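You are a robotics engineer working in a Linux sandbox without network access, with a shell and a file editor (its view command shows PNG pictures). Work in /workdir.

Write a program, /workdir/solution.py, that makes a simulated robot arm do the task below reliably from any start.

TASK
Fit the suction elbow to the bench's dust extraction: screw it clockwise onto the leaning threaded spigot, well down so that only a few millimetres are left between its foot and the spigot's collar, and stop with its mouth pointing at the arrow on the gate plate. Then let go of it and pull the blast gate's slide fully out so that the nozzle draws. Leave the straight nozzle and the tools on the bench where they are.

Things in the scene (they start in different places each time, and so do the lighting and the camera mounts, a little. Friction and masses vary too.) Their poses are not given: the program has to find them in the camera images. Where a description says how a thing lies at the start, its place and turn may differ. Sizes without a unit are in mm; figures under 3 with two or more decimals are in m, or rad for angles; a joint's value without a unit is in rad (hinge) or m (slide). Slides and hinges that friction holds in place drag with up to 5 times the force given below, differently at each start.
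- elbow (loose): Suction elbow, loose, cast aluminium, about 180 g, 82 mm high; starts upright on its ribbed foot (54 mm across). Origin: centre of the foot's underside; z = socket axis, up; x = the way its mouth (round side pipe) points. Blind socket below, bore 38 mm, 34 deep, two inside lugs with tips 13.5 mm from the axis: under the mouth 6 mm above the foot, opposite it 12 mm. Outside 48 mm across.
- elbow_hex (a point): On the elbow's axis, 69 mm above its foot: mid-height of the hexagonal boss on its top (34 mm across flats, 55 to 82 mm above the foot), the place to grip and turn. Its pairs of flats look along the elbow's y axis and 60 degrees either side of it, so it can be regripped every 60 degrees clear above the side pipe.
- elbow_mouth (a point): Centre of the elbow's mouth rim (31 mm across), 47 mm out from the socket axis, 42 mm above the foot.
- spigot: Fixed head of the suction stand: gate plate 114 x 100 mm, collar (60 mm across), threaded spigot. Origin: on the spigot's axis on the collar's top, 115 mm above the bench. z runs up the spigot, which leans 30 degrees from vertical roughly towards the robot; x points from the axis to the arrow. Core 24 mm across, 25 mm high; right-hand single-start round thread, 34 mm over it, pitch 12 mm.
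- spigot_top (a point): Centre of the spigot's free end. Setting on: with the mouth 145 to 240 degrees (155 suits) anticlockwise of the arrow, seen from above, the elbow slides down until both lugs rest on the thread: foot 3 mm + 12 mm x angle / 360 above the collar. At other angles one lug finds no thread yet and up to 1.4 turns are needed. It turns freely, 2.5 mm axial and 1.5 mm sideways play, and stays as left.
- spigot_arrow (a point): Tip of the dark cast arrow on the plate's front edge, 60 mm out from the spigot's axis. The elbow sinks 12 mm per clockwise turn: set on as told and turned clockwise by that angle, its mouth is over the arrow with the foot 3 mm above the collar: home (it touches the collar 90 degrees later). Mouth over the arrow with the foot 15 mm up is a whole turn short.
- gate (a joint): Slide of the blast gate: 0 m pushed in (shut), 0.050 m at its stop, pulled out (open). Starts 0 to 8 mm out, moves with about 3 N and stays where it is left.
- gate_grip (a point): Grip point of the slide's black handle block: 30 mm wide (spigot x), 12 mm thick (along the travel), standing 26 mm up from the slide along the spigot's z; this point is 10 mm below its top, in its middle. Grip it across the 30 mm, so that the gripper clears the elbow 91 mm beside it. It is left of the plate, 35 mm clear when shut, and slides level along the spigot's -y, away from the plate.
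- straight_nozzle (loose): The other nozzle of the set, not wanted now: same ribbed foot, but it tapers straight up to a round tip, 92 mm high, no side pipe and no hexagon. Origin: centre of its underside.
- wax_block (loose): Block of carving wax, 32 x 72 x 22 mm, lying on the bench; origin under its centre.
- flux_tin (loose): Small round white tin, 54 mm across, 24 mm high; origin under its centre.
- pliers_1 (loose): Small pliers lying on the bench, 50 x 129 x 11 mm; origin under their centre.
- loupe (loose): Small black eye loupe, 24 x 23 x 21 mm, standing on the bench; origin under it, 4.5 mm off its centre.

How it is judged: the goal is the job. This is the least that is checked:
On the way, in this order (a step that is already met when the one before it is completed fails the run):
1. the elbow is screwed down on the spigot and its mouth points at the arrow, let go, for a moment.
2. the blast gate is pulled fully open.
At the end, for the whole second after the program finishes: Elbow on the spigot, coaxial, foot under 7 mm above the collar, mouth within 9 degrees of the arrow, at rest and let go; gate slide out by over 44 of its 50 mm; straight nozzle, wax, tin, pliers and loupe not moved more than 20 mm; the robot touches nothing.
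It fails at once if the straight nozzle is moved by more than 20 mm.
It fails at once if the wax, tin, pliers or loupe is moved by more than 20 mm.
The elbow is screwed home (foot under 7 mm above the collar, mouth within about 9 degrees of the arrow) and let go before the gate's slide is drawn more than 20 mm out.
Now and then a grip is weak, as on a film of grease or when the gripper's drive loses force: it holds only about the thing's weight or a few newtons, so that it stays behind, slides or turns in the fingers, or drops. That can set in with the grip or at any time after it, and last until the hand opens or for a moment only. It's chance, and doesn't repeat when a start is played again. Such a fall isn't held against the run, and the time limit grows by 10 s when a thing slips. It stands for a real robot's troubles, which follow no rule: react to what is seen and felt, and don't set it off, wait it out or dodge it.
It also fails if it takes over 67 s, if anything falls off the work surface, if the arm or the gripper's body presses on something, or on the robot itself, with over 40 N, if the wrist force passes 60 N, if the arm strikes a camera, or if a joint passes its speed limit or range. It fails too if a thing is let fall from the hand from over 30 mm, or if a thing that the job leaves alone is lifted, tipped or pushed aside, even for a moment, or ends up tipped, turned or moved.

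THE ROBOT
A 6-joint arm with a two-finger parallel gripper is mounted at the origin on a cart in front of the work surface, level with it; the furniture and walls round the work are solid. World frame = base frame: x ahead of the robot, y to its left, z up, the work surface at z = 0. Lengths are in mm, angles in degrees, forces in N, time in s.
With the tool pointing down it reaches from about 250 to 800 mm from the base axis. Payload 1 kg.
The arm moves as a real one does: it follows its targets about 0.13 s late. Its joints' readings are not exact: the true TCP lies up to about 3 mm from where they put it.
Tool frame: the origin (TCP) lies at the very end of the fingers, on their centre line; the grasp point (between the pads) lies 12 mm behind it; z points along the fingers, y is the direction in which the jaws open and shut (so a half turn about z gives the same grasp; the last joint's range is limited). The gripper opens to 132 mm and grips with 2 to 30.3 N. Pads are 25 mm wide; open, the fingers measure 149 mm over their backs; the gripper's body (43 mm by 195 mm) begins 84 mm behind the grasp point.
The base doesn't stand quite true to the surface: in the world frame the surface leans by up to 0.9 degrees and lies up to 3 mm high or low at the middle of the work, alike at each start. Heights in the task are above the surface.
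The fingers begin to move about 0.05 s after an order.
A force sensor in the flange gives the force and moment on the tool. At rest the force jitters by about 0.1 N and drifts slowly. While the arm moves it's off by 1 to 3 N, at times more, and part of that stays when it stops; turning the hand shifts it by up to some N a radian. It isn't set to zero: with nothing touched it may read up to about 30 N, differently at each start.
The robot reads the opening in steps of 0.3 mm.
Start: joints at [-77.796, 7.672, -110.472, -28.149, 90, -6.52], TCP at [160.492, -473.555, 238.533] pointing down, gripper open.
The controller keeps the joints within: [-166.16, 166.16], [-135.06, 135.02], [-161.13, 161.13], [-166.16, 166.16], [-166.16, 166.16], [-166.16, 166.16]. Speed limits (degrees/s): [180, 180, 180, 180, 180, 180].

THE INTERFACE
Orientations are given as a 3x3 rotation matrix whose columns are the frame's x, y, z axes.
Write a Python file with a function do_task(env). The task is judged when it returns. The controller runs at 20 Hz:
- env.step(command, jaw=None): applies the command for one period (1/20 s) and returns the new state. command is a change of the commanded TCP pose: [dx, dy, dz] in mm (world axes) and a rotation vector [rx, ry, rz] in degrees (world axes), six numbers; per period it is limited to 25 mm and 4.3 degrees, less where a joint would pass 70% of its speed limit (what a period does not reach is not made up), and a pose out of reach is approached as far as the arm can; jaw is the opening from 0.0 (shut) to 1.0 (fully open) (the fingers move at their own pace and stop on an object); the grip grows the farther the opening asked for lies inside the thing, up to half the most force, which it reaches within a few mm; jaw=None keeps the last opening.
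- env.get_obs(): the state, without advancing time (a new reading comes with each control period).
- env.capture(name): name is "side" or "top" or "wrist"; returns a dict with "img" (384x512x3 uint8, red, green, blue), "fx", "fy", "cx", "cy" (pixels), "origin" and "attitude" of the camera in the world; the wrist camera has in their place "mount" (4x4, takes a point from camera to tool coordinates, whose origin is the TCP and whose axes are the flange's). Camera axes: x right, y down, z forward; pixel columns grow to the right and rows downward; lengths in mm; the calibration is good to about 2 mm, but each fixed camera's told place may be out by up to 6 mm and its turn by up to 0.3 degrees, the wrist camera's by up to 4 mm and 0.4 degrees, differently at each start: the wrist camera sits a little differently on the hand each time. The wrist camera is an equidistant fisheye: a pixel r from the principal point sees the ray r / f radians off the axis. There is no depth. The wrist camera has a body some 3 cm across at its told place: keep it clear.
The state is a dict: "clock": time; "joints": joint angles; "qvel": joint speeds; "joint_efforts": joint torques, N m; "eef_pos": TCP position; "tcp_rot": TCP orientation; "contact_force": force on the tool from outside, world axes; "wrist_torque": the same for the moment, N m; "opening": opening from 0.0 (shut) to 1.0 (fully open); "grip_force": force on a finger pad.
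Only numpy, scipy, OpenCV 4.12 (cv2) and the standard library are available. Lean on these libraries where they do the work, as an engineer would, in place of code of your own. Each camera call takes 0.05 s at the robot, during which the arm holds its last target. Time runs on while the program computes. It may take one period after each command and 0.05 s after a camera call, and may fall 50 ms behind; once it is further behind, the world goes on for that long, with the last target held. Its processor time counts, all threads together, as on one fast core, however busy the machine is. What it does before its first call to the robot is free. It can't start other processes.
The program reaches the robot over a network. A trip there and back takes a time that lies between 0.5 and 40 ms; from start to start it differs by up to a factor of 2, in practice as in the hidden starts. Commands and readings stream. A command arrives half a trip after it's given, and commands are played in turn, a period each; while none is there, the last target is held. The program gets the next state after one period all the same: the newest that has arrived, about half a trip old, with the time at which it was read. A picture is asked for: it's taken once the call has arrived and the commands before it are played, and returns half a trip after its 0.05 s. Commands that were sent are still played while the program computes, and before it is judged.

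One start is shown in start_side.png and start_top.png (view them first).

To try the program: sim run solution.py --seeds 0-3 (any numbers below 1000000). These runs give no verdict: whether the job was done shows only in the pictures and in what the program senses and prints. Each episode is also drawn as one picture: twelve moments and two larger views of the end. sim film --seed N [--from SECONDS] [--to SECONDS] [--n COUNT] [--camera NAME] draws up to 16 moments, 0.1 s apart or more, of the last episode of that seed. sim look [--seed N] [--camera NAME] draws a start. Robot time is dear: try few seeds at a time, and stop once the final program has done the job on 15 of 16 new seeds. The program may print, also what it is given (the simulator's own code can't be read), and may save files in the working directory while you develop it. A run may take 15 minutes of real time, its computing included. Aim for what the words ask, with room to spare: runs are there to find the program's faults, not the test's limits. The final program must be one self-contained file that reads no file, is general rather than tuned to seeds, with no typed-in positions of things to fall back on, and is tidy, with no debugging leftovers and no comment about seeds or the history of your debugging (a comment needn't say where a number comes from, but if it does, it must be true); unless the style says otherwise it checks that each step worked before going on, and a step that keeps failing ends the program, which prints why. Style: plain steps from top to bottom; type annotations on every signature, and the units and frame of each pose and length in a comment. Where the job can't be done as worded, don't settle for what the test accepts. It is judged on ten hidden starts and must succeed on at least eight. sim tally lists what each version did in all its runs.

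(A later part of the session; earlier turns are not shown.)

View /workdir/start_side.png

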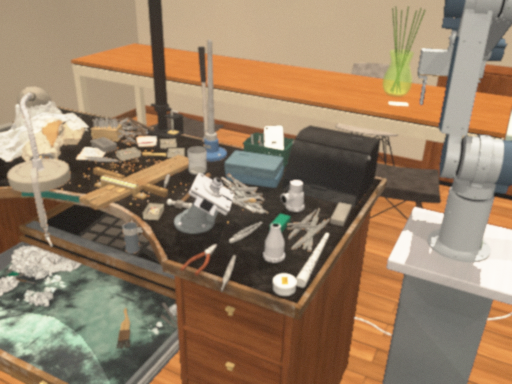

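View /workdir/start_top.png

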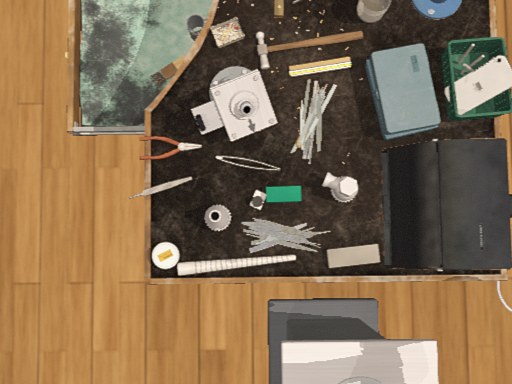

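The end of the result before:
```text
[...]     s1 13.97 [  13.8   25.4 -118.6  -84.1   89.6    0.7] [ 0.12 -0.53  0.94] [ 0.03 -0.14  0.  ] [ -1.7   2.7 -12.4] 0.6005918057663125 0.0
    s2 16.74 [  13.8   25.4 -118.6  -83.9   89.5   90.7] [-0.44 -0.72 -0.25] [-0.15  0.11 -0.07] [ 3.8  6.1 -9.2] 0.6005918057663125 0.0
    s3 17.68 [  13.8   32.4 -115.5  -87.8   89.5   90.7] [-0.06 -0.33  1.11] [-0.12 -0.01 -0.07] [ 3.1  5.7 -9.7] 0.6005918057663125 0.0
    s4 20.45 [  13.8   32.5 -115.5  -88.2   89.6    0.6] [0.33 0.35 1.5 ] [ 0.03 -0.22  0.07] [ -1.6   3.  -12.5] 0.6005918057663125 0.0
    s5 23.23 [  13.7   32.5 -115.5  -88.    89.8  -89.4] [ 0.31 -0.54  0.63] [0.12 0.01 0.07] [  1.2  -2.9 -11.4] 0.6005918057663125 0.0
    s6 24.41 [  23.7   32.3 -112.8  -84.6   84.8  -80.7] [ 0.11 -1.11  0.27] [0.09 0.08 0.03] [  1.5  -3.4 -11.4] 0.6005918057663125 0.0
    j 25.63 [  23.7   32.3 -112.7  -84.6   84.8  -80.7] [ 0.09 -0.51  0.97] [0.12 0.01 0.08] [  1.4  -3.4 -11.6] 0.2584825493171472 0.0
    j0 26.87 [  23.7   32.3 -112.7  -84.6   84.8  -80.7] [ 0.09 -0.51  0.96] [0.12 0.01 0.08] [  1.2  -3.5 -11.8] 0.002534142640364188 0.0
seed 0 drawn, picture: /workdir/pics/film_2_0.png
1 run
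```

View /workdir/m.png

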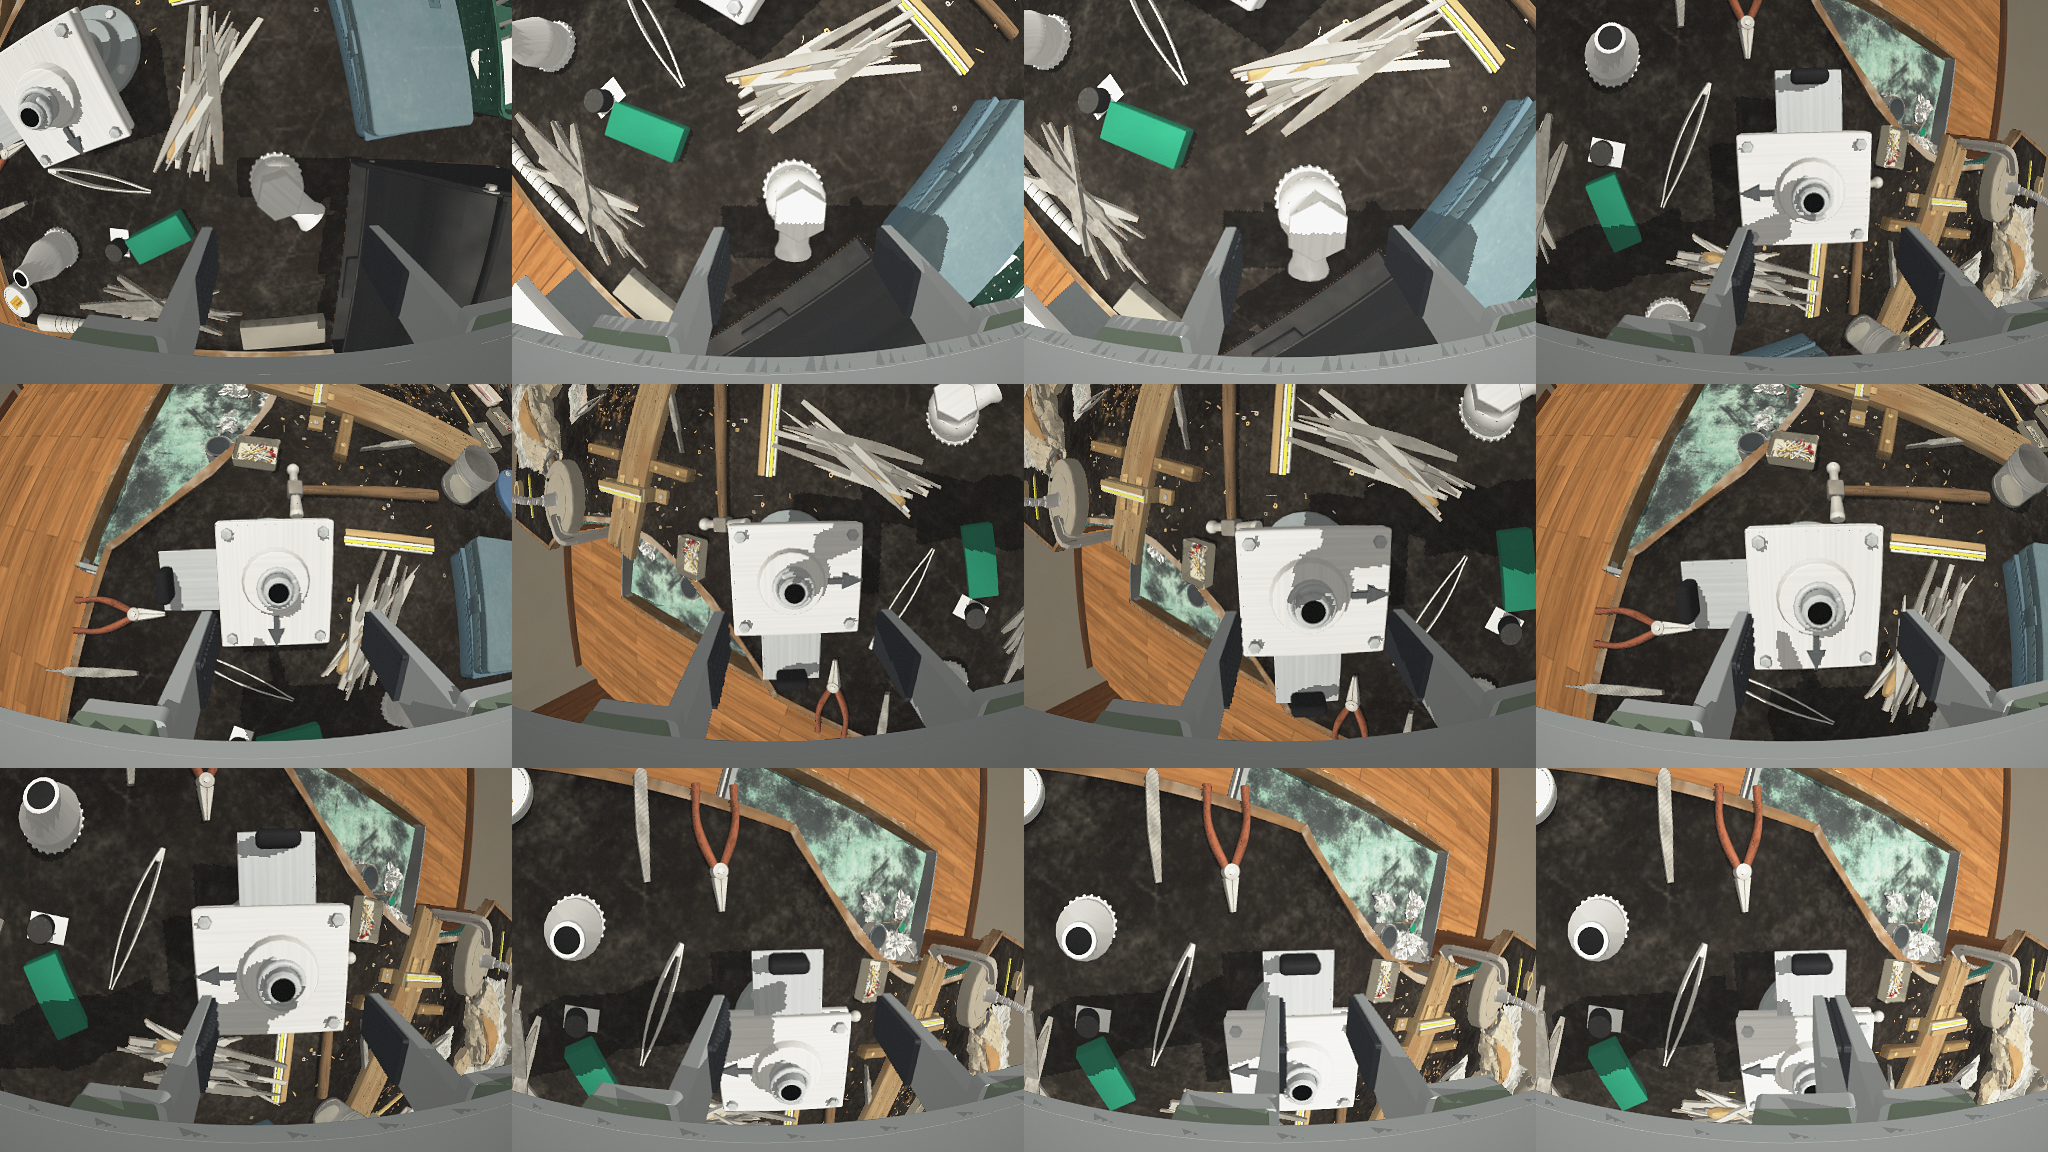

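```bash
cd /workdir; python3 -c "
import pickle,cv2,numpy as np
l,s=pickle.load(open('data/p1.pkl','rb'))
D={x[0]:x[1]['img'][:,:,::-1] for x in s}
def z(t,x,y,w): return cv2.resize(D[t][y:y+w,x:x+w],(640,640),interpolation=cv2.INTER_CUBIC)
cv2.imwrite('m.png',np.vstack([np.hstack([z('e0',230,135,110),z('e2',220,155,135),z('s3',400,0,100)]),np.hstack([z('s4',135,100,220),z('s5',160,50,220),z('s6',190,170,190)])]))"
```

View /workdir/m.png

View /workdir/pics/film_2_0.png

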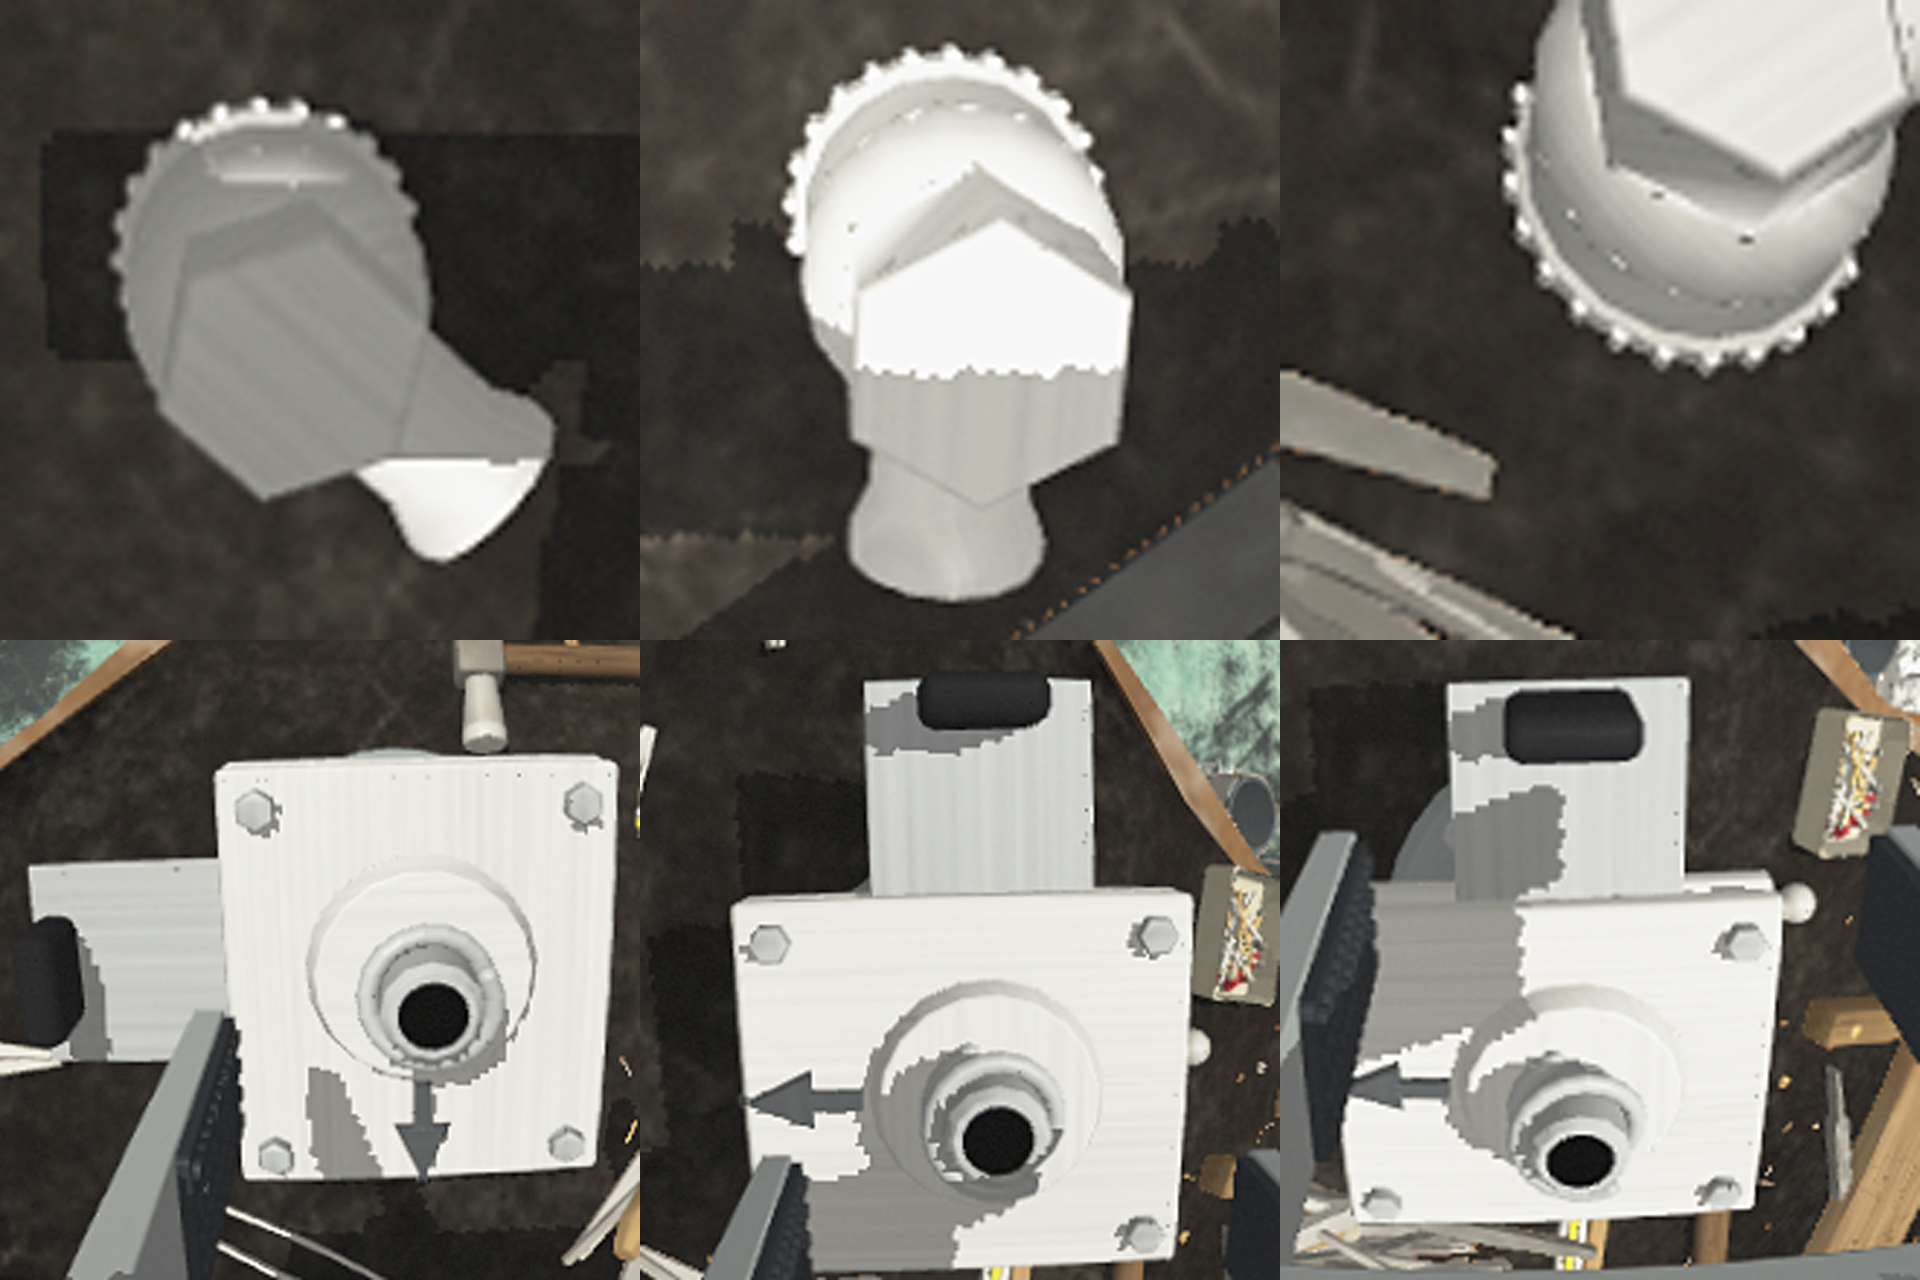

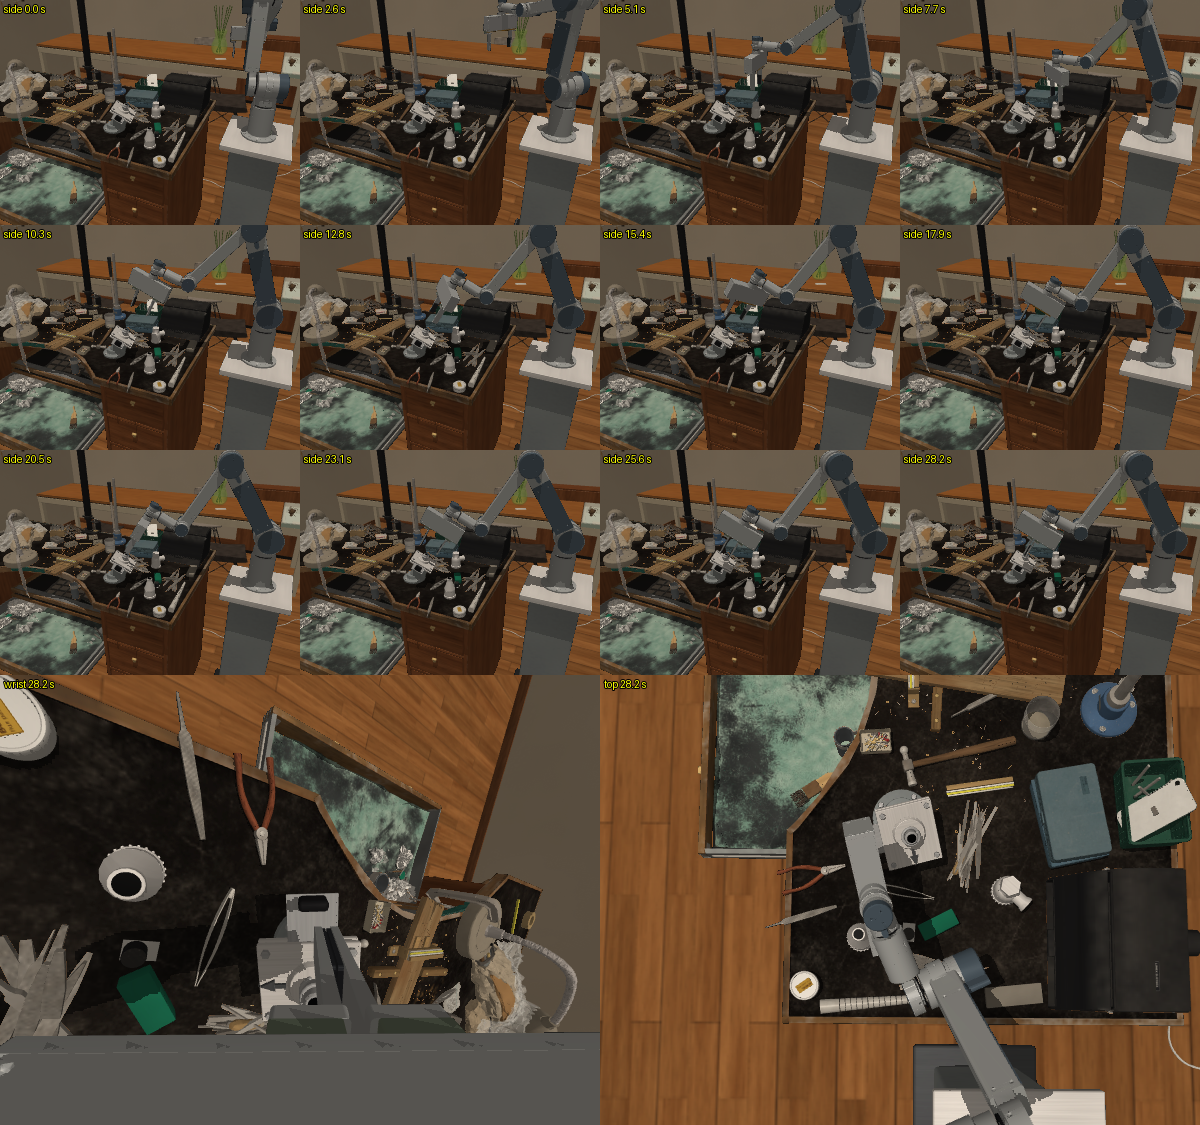

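```bash
cd /workdir; cat > vis.py <<'E'
import cv2,numpy as np,pickle
from scipy.optimize import least_squares
from scipy.spatial.transform import Rotation as Ro
np.set_printoptions(precision=2,suppress=True,linewidth=160)
def pose(p=(0,0,0),r=(0,0,0)):
    T=np.eye(4);T[:3,:3]=cv2.Rodrigues(np.radians(np.asarray(r,float)))[0];T[:3,3]=p;return T
def ap(T,P): return P@T[:3,:3].T+T[:3,3]
inv=np.linalg.inv
def tcp(o): T=np.eye(4);T[:3,:3]=o['tcp_rot'];T[:3,3]=o['eef_pos'];return T
def proj(c,P):
    r=np.hypot(P[:,0],P[:,1])+1e-9
    s=np.arctan2(r,P[:,2])/r if 'mount' in c else 1/P[:,2]
    return P[:,:2]*s[:,None]*c['fx']+[c['cx'],c['cy']]
def ray(c,uv):
    d=(np.array(uv,float)-[c['cx'],c['cy']])/c['fx'];t=np.linalg.norm(d)
    return np.r_[d/t*np.sin(t),np.cos(t)]
def box(x0,x1,y0,y1,z0,z1): return np.array([[x,y,z] for x in(x0,x1) for y in(y0,y1) for z in(z0,z1)],float)
def ring(r,z,n=32): a=np.arange(n)*2*np.pi/n; return np.c_[r*np.cos(a),r*np.sin(a),np.full(n,z)]
def cone(*rz,n=32): return np.vstack([ring(r,z,n) for r,z in rz])
def outline(parts,T,occ=(),sp=1.5):
    H=[];off=0
    for P in parts:
        Q=ap(T,P);q=(Q[:,:2]/Q[:,2:]);i=cv2.convexHull((q*300).astype('f4'),returnPoints=False)[:,0];H.append((i+off,q[i]));off+=len(P)
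    O=[]
    for Q in occ:
        q=(Q[:,:2]/Q[:,2:]);O.append((None,q[cv2.convexHull((q*300).astype('f4'),returnPoints=False)[:,0]]))
    V=np.vstack(parts);out=[]
    for k,(i,q) in enumerate(H):
        j=np.roll(i,-1);L=np.r_[0,np.cumsum(np.linalg.norm(np.roll(q,-1,0)-q,axis=1))]*318
        s=np.interp(np.arange(sp/2,L[-1],sp),L,np.arange(len(L)));e=s.astype(int);t=s-e
        X=ap(T,V[i[e]]*(1-t[:,None])+V[j[e]]*t[:,None]);x=X[:,:2]/X[:,2:];keep=np.ones(len(x),bool)
        for m,(_,h) in enumerate(H+O):
            if m==k: continue
            d=np.roll(h,-1,0)-h;n=np.c_[d[:,1],-d[:,0]];n/=np.linalg.norm(n,axis=1)[:,None]
            keep&=(x@n.T-(h*n).sum(1)).max(1)>-1e-4
        out.append(np.c_[i[e],j[e],t][keep])
    return np.vstack(out)
def pts(V,S,dt=0): i=S[:,0].astype(int);j=S[:,1].astype(int);t=S[:,2:]+dt;return V[i]*(1-t)+V[j]*t
def edges(g,uv,n,R,sign=1):
    s=np.arange(-R-1,R+1.01,.5);G=(uv[:,None]+n[:,None]*s[None,:,None]).astype('f4')
    p=cv2.remap(g,G[...,0],G[...,1],cv2.INTER_LINEAR,borderMode=cv2.BORDER_REPLICATE)
    d=(p[:,:-2]-p[:,2:])*sign;s=s[1:-1]
    rel=d/(p[:,:-2]+p[:,2:]+30)
    pk=(d[:,1:-1]>=d[:,:-2])&(d[:,1:-1]>d[:,2:])
    sc=rel[:,1:-1]*pk*np.exp(-.5*(s[1:-1]/R)**2);k=sc.argmax(1)+1;r=np.arange(len(k))
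    a,b,c=d[r,k-1],d[r,k],d[r,k+1]
    o=s[k]+.25*(a-c)/np.minimum(a-2*b+c,-1e-6)
    ok=(sc.max(1)>.12)&(uv>3).all(1)&(uv<[508,345]).all(1)
    return uv+n*o[:,None],ok
def gray(c): return cv2.GaussianBlur(c['img'].min(2).astype('f4'),(0,0),.6)
def fingers(o):
    w=o['opening']*66
    return [np.vstack([box(-15,15,s*(w-3),s*(w+12),-30,3),box(-20,20,s*(w-3),s*(w+22),-96,-90)]) for s in(1,-1)]
def match(c,parts,T,R,occ=(),sign=1):
    S=outline(parts,T,occ);V=np.vstack(parts);uv=proj(c,ap(T,pts(V,S)));d=proj(c,ap(T,pts(V,S,.01)))-uv
    n=np.c_[d[:,1],-d[:,0]];n/=np.linalg.norm(n,axis=1)[:,None]
    e,ok=edges(gray(c),uv,n,R,sign);return S[ok],e[ok],n[ok],uv
def draw(c,uvs,es=None,size=480,pad=12):
    lo=uvs.min(0)-pad;w=(uvs.max(0)+pad-lo).max();k=size/w
    im=cv2.warpAffine(c['img'][:,:,::-1],np.array([[k,0,-k*lo[0]],[0,k,-k*lo[1]]]),(size,size),flags=cv2.INTER_CUBIC)
    for P,col in((uvs,(0,0,255)),(es,(0,255,0))):
        if P is not None:
            for p in (P-lo)*k: cv2.circle(im,(int(round(p[0])),int(round(p[1]))),1,col,-1)
    return im
def tile(ims,n,name='m.png'):
    ims=list(ims)
    while len(ims)%n: ims.append(ims[0]*0)
    cv2.imwrite(name,np.vstack([np.hstack(ims[k:k+n]) for k in range(0,len(ims),n)]))
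E
cat > fit1.py <<'E'
from vis import *
l,sh=pickle.load(open('data/p1.pkl','rb'))
sh=[s for s in sh if s[0] in('e0','s0','s1','s2','s3','s4','s5','s6')]
S0=pose((599.8,203.9,136.6),(0,0,193))@pose(r=(0,30,0))@pose((0,0,-25))
g0=np.array([-54,60,-50,50,-8,-24, 8.5, 28,-100,-14,-17.])
def geo(g): return [[box(*g[:6]),box(-g[7],g[7],g[8],-40,g[9],g[10])],[ring(g[6],25)]]
def Ts(x,c,o): return inv(tcp(o)@pose(x[6:9])@c['mount']@pose(r=x[9:12]))@S0@pose(x[:3],x[3:6])
x=np.zeros(12+len(g0))
sig=np.r_[[20]*3,5,5,5,3,3,3,.3,.3,.3,[3]*len(g0)]
for R in(12,8,5,3,2,2,2):
    M=[[match(c,P,Ts(x,c,o),R,[ap(inv(c['mount']),f) for f in fingers(o)],sg) for P,sg in zip(geo(g0+x[12:]),(1,-1))] for t,c,o in sh]
    def res(x):
        G=[np.vstack(P) for P in geo(g0+x[12:])]
        return [((proj(c,ap(Ts(x,c,o),pts(V,m[0])))-m[1])*m[2]).sum(1) for (t,c,o),mm in zip(sh,M) for V,m in zip(G,mm)]
    x=least_squares(lambda x:np.concatenate(res(x)+[x/sig*.5]),x,loss='cauchy',f_scale=R/5).x
    print(R,x[:12],g0+x[12:],np.array([np.median(abs(r)) for r in res(x)]))
tile([draw(c,np.vstack([m[3] for m in mm]),np.vstack([m[1] for m in mm])) for (t,c,o),mm in zip(sh,M)],4)
# kinematics
Q=np.array([o['joints'] for o in l[::5]]);TT=[tcp(o) for o in l[::5]]
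def fk(q,a):
    return pose((0,0,a[0]),(0,0,q[0]))@pose((a[6],0,0),(0,q[1],0))@pose((0,0,a[1]),(0,-q[2],0))@pose((0,a[3],a[2]),(0,q[3],0))@pose((0,0,a[4]),(0,0,sg*(q[4]-90)))@pose((a[5],0,0),(0,90,0))@pose(r=(0,0,q[5]+180))
for sg in(1,-1):
    r=least_squares(lambda a:np.concatenate([((fk(q,a)-T)[:3]*[100,100,100,1]).ravel() for q,T in zip(Q,TT)]),[150,400,400,100,100,250,0]);print(sg,r.x,abs(r.fun).max())
E
python3 fit1.py
```

View /workdir/m.png

```text
12 [ 1.73 -1.76  1.99 -0.41 -0.03  1.43  1.08 -1.83 -0.11  0.27  0.21  0.11] [ -52.09   61.82  -49.92   49.99   -9.6   -28.04    7.39   28.1  -103.16  -17.74  -18.64] [0.15 0.7  0.26 0.53 0.22 0.58 0.24 0.71 0.3  1.03 0.39 0.7  0.16 0.73 0.26 0.45]
8 [ 1.68 -1.74  2.06 -0.36  0.08  1.57  1.36 -1.78 -0.21  0.21  0.19  0.06] [ -51.88   61.84  -49.86   49.78   -9.29  -28.04    7.89   28.01 -103.37  -16.98  -18.42] [0.12 0.35 0.23 0.13 0.16 0.09 0.18 0.1  0.15 0.35 0.19 0.15 0.11 0.18 0.24 0.22]
5 [ 1.65 -1.76  2.02 -0.34  0.13  1.61  1.39 -1.87 -0.21  0.21  0.21  0.05] [ -51.83   61.89  -49.9    49.73   -9.27  -27.95    7.88   28.03 -103.44  -17.13  -18.24] [0.1  0.36 0.24 0.11 0.18 0.09 0.18 0.11 0.13 0.31 0.19 0.1  0.1  0.17 0.26 0.18]
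3 [ 1.63 -1.75  2.   -0.3   0.15  1.62  1.37 -1.88 -0.18  0.22  0.21  0.05] [ -51.81   61.91  -49.93   49.7    -9.3   -28.05    7.88   28.04 -103.47  -17.14  -18.24] [0.1  0.38 0.26 0.1  0.18 0.11 0.17 0.13 0.14 0.29 0.18 0.09 0.09 0.14 0.27 0.16]
2 [ 1.62 -1.75  2.05 -0.28  0.15  1.62  1.37 -1.87 -0.19  0.22  0.21  0.06] [ -51.79   61.92  -49.94   49.69   -9.36  -28.15    7.87   28.04 -103.48  -17.18  -18.23] [0.1  0.44 0.26 0.1  0.19 0.1  0.16 0.11 0.15 0.26 0.18 0.1  0.09 0.14 0.26 0.16]
2 [ 1.62 -1.76  2.05 -0.29  0.15  1.62  1.37 -1.87 -0.18  0.22  0.21  0.06] [ -51.79   61.92  -49.93   49.7    -9.36  -28.16    7.87   28.04 -103.47  -17.19  -18.24] [0.09 0.42 0.26 0.11 0.18 0.08 0.15 0.11 0.14 0.24 0.18 0.09 0.09 0.13 0.27 0.16]
2 [ 1.62 -1.76  2.04 -0.29  0.15  1.62  1.37 -1.86 -0.17  0.22  0.2   0.06] [ -51.79   61.92  -49.93   49.7    -9.36  -28.15    7.87   28.04 -103.47  -17.21  -18.25] [0.1  0.41 0.26 0.12 0.19 0.09 0.15 0.09 0.15 0.25 0.18 0.08 0.09 0.14 0.26 0.15]
1 [250.78 362.87 331.33  56.76 156.16 215.6   -0.  ] 1.9326762412674725e-12
-1 [222.28 371.85 322.76  50.84 155.29 199.67   8.2 ] 28.898495368279782
```

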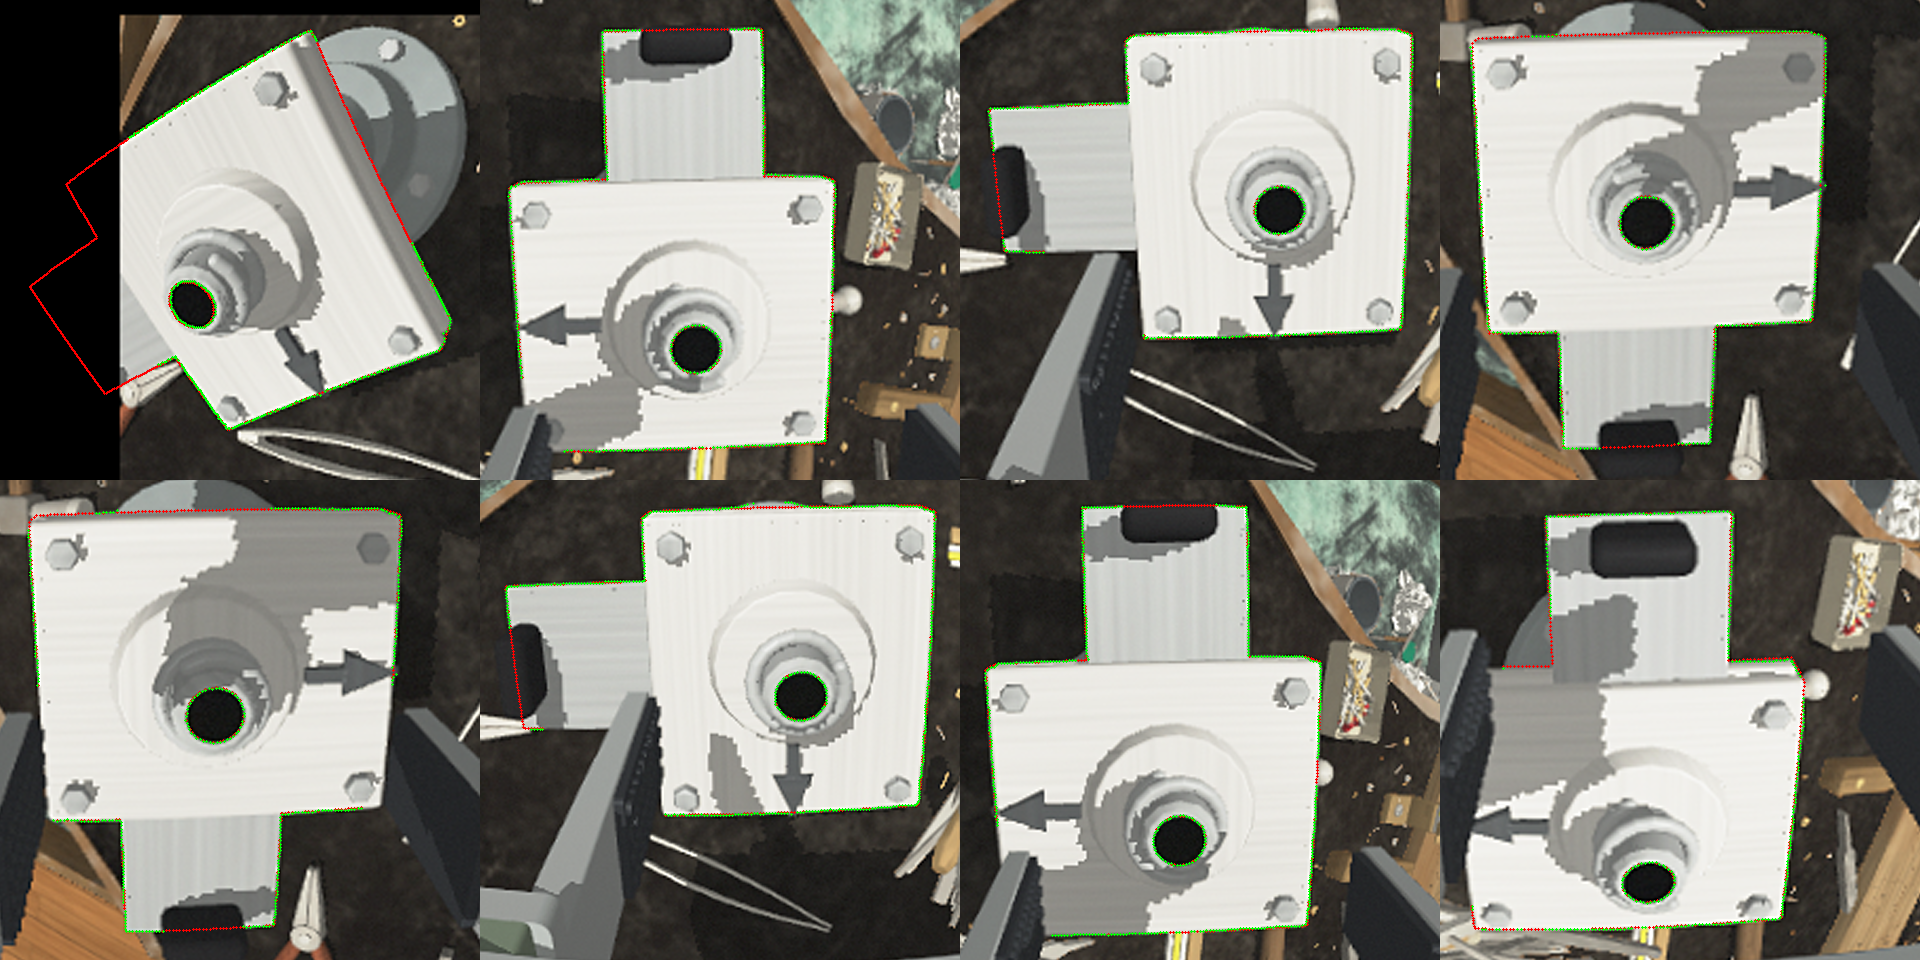

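```bash
cd /workdir; cat > fit2.py <<'E'
from vis import *
l,sh0=pickle.load(open('data/p1.pkl','rb'))
cam=lambda c,o: tcp(o)@pose((1.37,-1.86,-.17))@c['mount']@pose(r=(.22,.2,.06))
def run(tags,S0,g0,geo,sgn,psig):
    sh=[s for s in sh0 if s[0] in tags]
    def Ts(x,c,o): return inv(cam(c,o))@S0@pose(x[:3],x[3:6])
    x=np.zeros(6+len(g0));sig=np.r_[psig,[3]*len(g0)]
    for R in(12,12,8,5,3,2,2,2):
        M=[match(c,geo(g0+x[6:]),Ts(x,c,o),R,[ap(inv(c['mount']),f) for f in fingers(o)],sgn) for t,c,o in sh]
        def res(x):
            V=np.vstack(geo(g0+x[6:]))
            return [((proj(c,ap(Ts(x,c,o),pts(V,m[0])))-m[1])*m[2]).sum(1) for (t,c,o),m in zip(sh,M)]
        x=least_squares(lambda x:np.concatenate(res(x)+[x/sig*.5]),x,loss='cauchy',f_scale=R/4).x
    print(R,x[:6],g0+x[6:],np.array([np.median(abs(r)) for r in res(x)]))
    return [draw(c,m[3],m[1]) for (t,c,o),m in zip(sh,M)]
PX=pose((0,0,42),(0,90,0))
def geo(g): return [cone((g[0],0),(g[0],g[1])),cone((24,5),(24,g[2]),(g[3],55)),cone((19.63,55),(19.63,82),n=6),ap(PX,cone((g[4],0),(g[4],g[5]))),ap(PX,cone((g[4],g[5]),(15.5,g[6]),(15.5,47)))]
a=run(('e0','e1','e2','s2','s3'),pose((520,25,0),(0,0,-137)),np.array([27,10,42,18,12.5,36,45.]),geo,1,[20,20,20,1,1,20])
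S=pose((599.8,203.9,136.6),(0,0,193))@pose(r=(0,30,0))@pose((0,0,-25))@pose((1.62,-1.76,2.04),(-.29,.15,1.62))@pose((0,0,-.4));print(S)
b=run(('s0','s1','s5','s6','s2','s4'),S,np.array([-15,15,-100,-88,-17,9.]),lambda g:[box(*g)],-1,[.01]*6)
tile(a+b,4)
E
python3 fit2.py; python3 -c "
import pickle,numpy as np
np.set_printoptions(precision=2,suppress=True,linewidth=160)
l,s=pickle.load(open('data/p1.pkl','rb'))
for o in l:
  if 16.5<o['clock']<18 or 24.3<o['clock']<25.4: print(round(o['clock'],3),o['cp'],o['eef_pos']-o['cp'],o['contact_force'],round(o['opening']*132,1))
"
```

View /workdir/m.png

```text
2 [-0.34  3.38  0.55  0.38 -0.83  5.29] [26.87  9.26 43.85 18.   12.84 36.24 43.27] [0.19 0.28 0.33 0.31 0.49]
[[ -0.84   0.25  -0.49 609.42]
 [ -0.22  -0.97  -0.12 207.93]
 [ -0.5    0.01   0.86 115.56]
 [  0.     0.     0.     1.  ]]
2 [ 0. -0. -0.  0.  0. -0.] [ -14.22   14.48 -101.72  -90.96  -15.39    6.22] [0.38 0.3  0.16 0.33 0.58 0.26]
16.517 [563.26 195.46 201.55] [-0.36 -0.7  -0.06] [ 3.65  6.38 -8.9 ] 79.3
16.567 [563.26 195.46 201.55] [-0.39 -0.7  -0.12] [ 3.99  6.39 -9.14] 79.3
16.617 [563.26 195.46 201.55] [-0.41 -0.71 -0.17] [ 3.81  6.08 -9.06] 79.3
16.667 [563.26 195.46 201.55] [-0.43 -0.71 -0.21] [ 3.78  6.3  -9.12] 79.3
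16.792 [563.93 195.62 200.36] [-1.12 -0.87  0.91] [ 3.65  6.04 -9.6 ] 79.3
16.842 [565.72 196.03 197.18] [-2.91 -1.29  4.09] [ 3.96  6.3  -9.41] 79.3
16.892 [568.31 196.63 192.57] [-5.44 -1.86  8.56] [ 4.01  5.92 -8.76] 79.3
16.942 [571.39 197.34 187.11] [-7.68 -2.37 12.99] [ 3.19  5.51 -9.19] 79.3
16.992 [574.62 198.09 181.36] [-8.83 -2.6  16.6 ] [ 3.52  5.59 -8.18] 79.3
17.042 [577.7  198.8  175.89] [-9.16 -2.64 17.99] [ 3.33  5.3  -7.45] 79.3
17.092 [580.29 199.4  171.28] [-8.85 -2.52 17.08] [ 3.92  5.71 -7.96] 79.3
17.142 [582.08 199.81 168.1 ] [-7.78 -2.24 14.28] [ 4.06  7.28 -8.44] 79.3
17.192 [582.75 199.96 166.91] [-5.79 -1.74  9.79] [ 4.03  5.77 -9.3 ] 79.3
17.242 [582.75 199.96 166.91] [-3.58 -1.2   5.  ] [ 3.81  5.6  -9.27] 79.3
17.292 [582.75 199.96 166.91] [-2.02 -0.82  1.78] [ 3.48  6.05 -9.62] 79.3
17.342 [582.75 199.96 166.91] [-1.14 -0.6   0.31] [ 3.74  5.87 -9.76] 79.3
17.392 [582.75 199.96 166.91] [-0.68 -0.48  0.19] [ 3.87  5.68 -9.21] 79.3
17.442 [582.75 199.96 166.91] [-0.4  -0.41  0.62] [ 3.36  5.6  -9.36] 79.3
17.492 [582.75 199.96 166.91] [-0.25 -0.38  0.84] [ 3.37  5.57 -9.36] 79.3
17.542 [582.75 199.96 166.91] [-0.18 -0.36  0.94] [ 3.4   5.67 -9.17] 79.3
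17.592 [582.75 199.96 166.91] [-0.13 -0.34  1.02] [ 3.33  5.96 -9.58] 79.3
17.725 [582.75 199.96 166.91] [-0.03 -0.32  1.16] [ 2.87  5.95 -9.73] 79.3
17.775 [582.75 199.96 166.91] [-0.01 -0.31  1.19] [ 3.31  5.98 -9.51] 79.3
17.825 [582.75 199.96 166.91] [ 0.01 -0.31  1.22] [ 3.45  5.84 -9.43] 79.3
17.875 [582.75 199.96 166.91] [ 0.03 -0.31  1.24] [ 3.39  6.21 -9.8 ] 79.3
17.925 [582.75 199.96 166.91] [ 0.04 -0.3   1.26] [ 3.44  6.47 -9.21] 79.3
17.975 [582.75 199.96 166.91] [ 0.05 -0.3   1.27] [ 3.02  6.52 -8.69] 79.3
24.325 [557.63 286.53 175.57] [-0.01 -1.14  0.02] [  1.75  -3.61 -11.2 ] 79.3
24.458 [557.63 286.53 175.57] [ 0.18 -1.08  0.54] [  1.23  -3.81 -11.64] 79.3
24.508 [557.63 286.53 175.57] [ 0.24 -1.05  0.74] [  1.26  -3.7  -11.44] 77.6
24.558 [557.63 286.53 175.57] [ 0.27 -1.04  0.86] [  1.31  -3.16 -11.59] 69.2
24.608 [557.63 286.53 175.57] [ 0.29 -1.03  0.9 ] [  1.65  -2.99 -11.45] 58.5
24.658 [557.63 286.53 175.57] [ 0.3  -1.03  0.9 ] [  1.44  -2.85 -11.72] 47.2
24.708 [557.63 286.53 175.57] [ 0.31 -1.03  0.92] [  1.32  -3.27 -11.69] 38.5
24.758 [557.63 286.53 175.57] [ 0.31 -1.02  0.92] [  1.05  -2.95 -11.66] 35.5
24.808 [557.63 286.53 175.57] [ 0.27 -0.92  0.93] [  0.92  -3.06 -11.6 ] 34.5
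24.858 [557.63 286.53 175.57] [ 0.19 -0.75  0.94] [  1.76  -3.12 -11.66] 34.1
24.908 [557.63 286.53 175.57] [ 0.14 -0.63  0.95] [  0.99  -3.1  -11.61] 34.1
24.958 [557.63 286.53 175.57] [ 0.1  -0.56  0.95] [  1.03  -3.13 -11.76] 34.1
25.008 [557.63 286.53 175.57] [ 0.09 -0.53  0.95] [  1.04  -3.26 -11.5 ] 34.1
25.058 [557.63 286.53 175.57] [ 0.09 -0.52  0.96] [  1.44  -3.41 -11.5 ] 34.1
25.108 [557.63 286.53 175.57] [ 0.09 -0.52  0.96] [  1.31  -3.32 -12.01] 34.1
25.158 [557.63 286.53 175.57] [ 0.09 -0.52  0.96] [  1.39  -3.51 -11.59] 34.1
25.208 [557.63 286.53 175.57] [ 0.09 -0.51  0.96] [  1.37  -3.12 -11.41] 34.1
25.258 [557.63 286.53 175.57] [ 0.09 -0.51  0.96] [  1.32  -3.19 -11.85] 34.1
25.308 [557.63 286.53 175.57] [ 0.09 -0.51  0.96] [  1.48  -3.36 -11.42] 34.1
25.358 [557.63 286.53 175.57] [ 0.09 -0.51  0.96] [  1.52  -3.26 -11.9 ] 34.1
```

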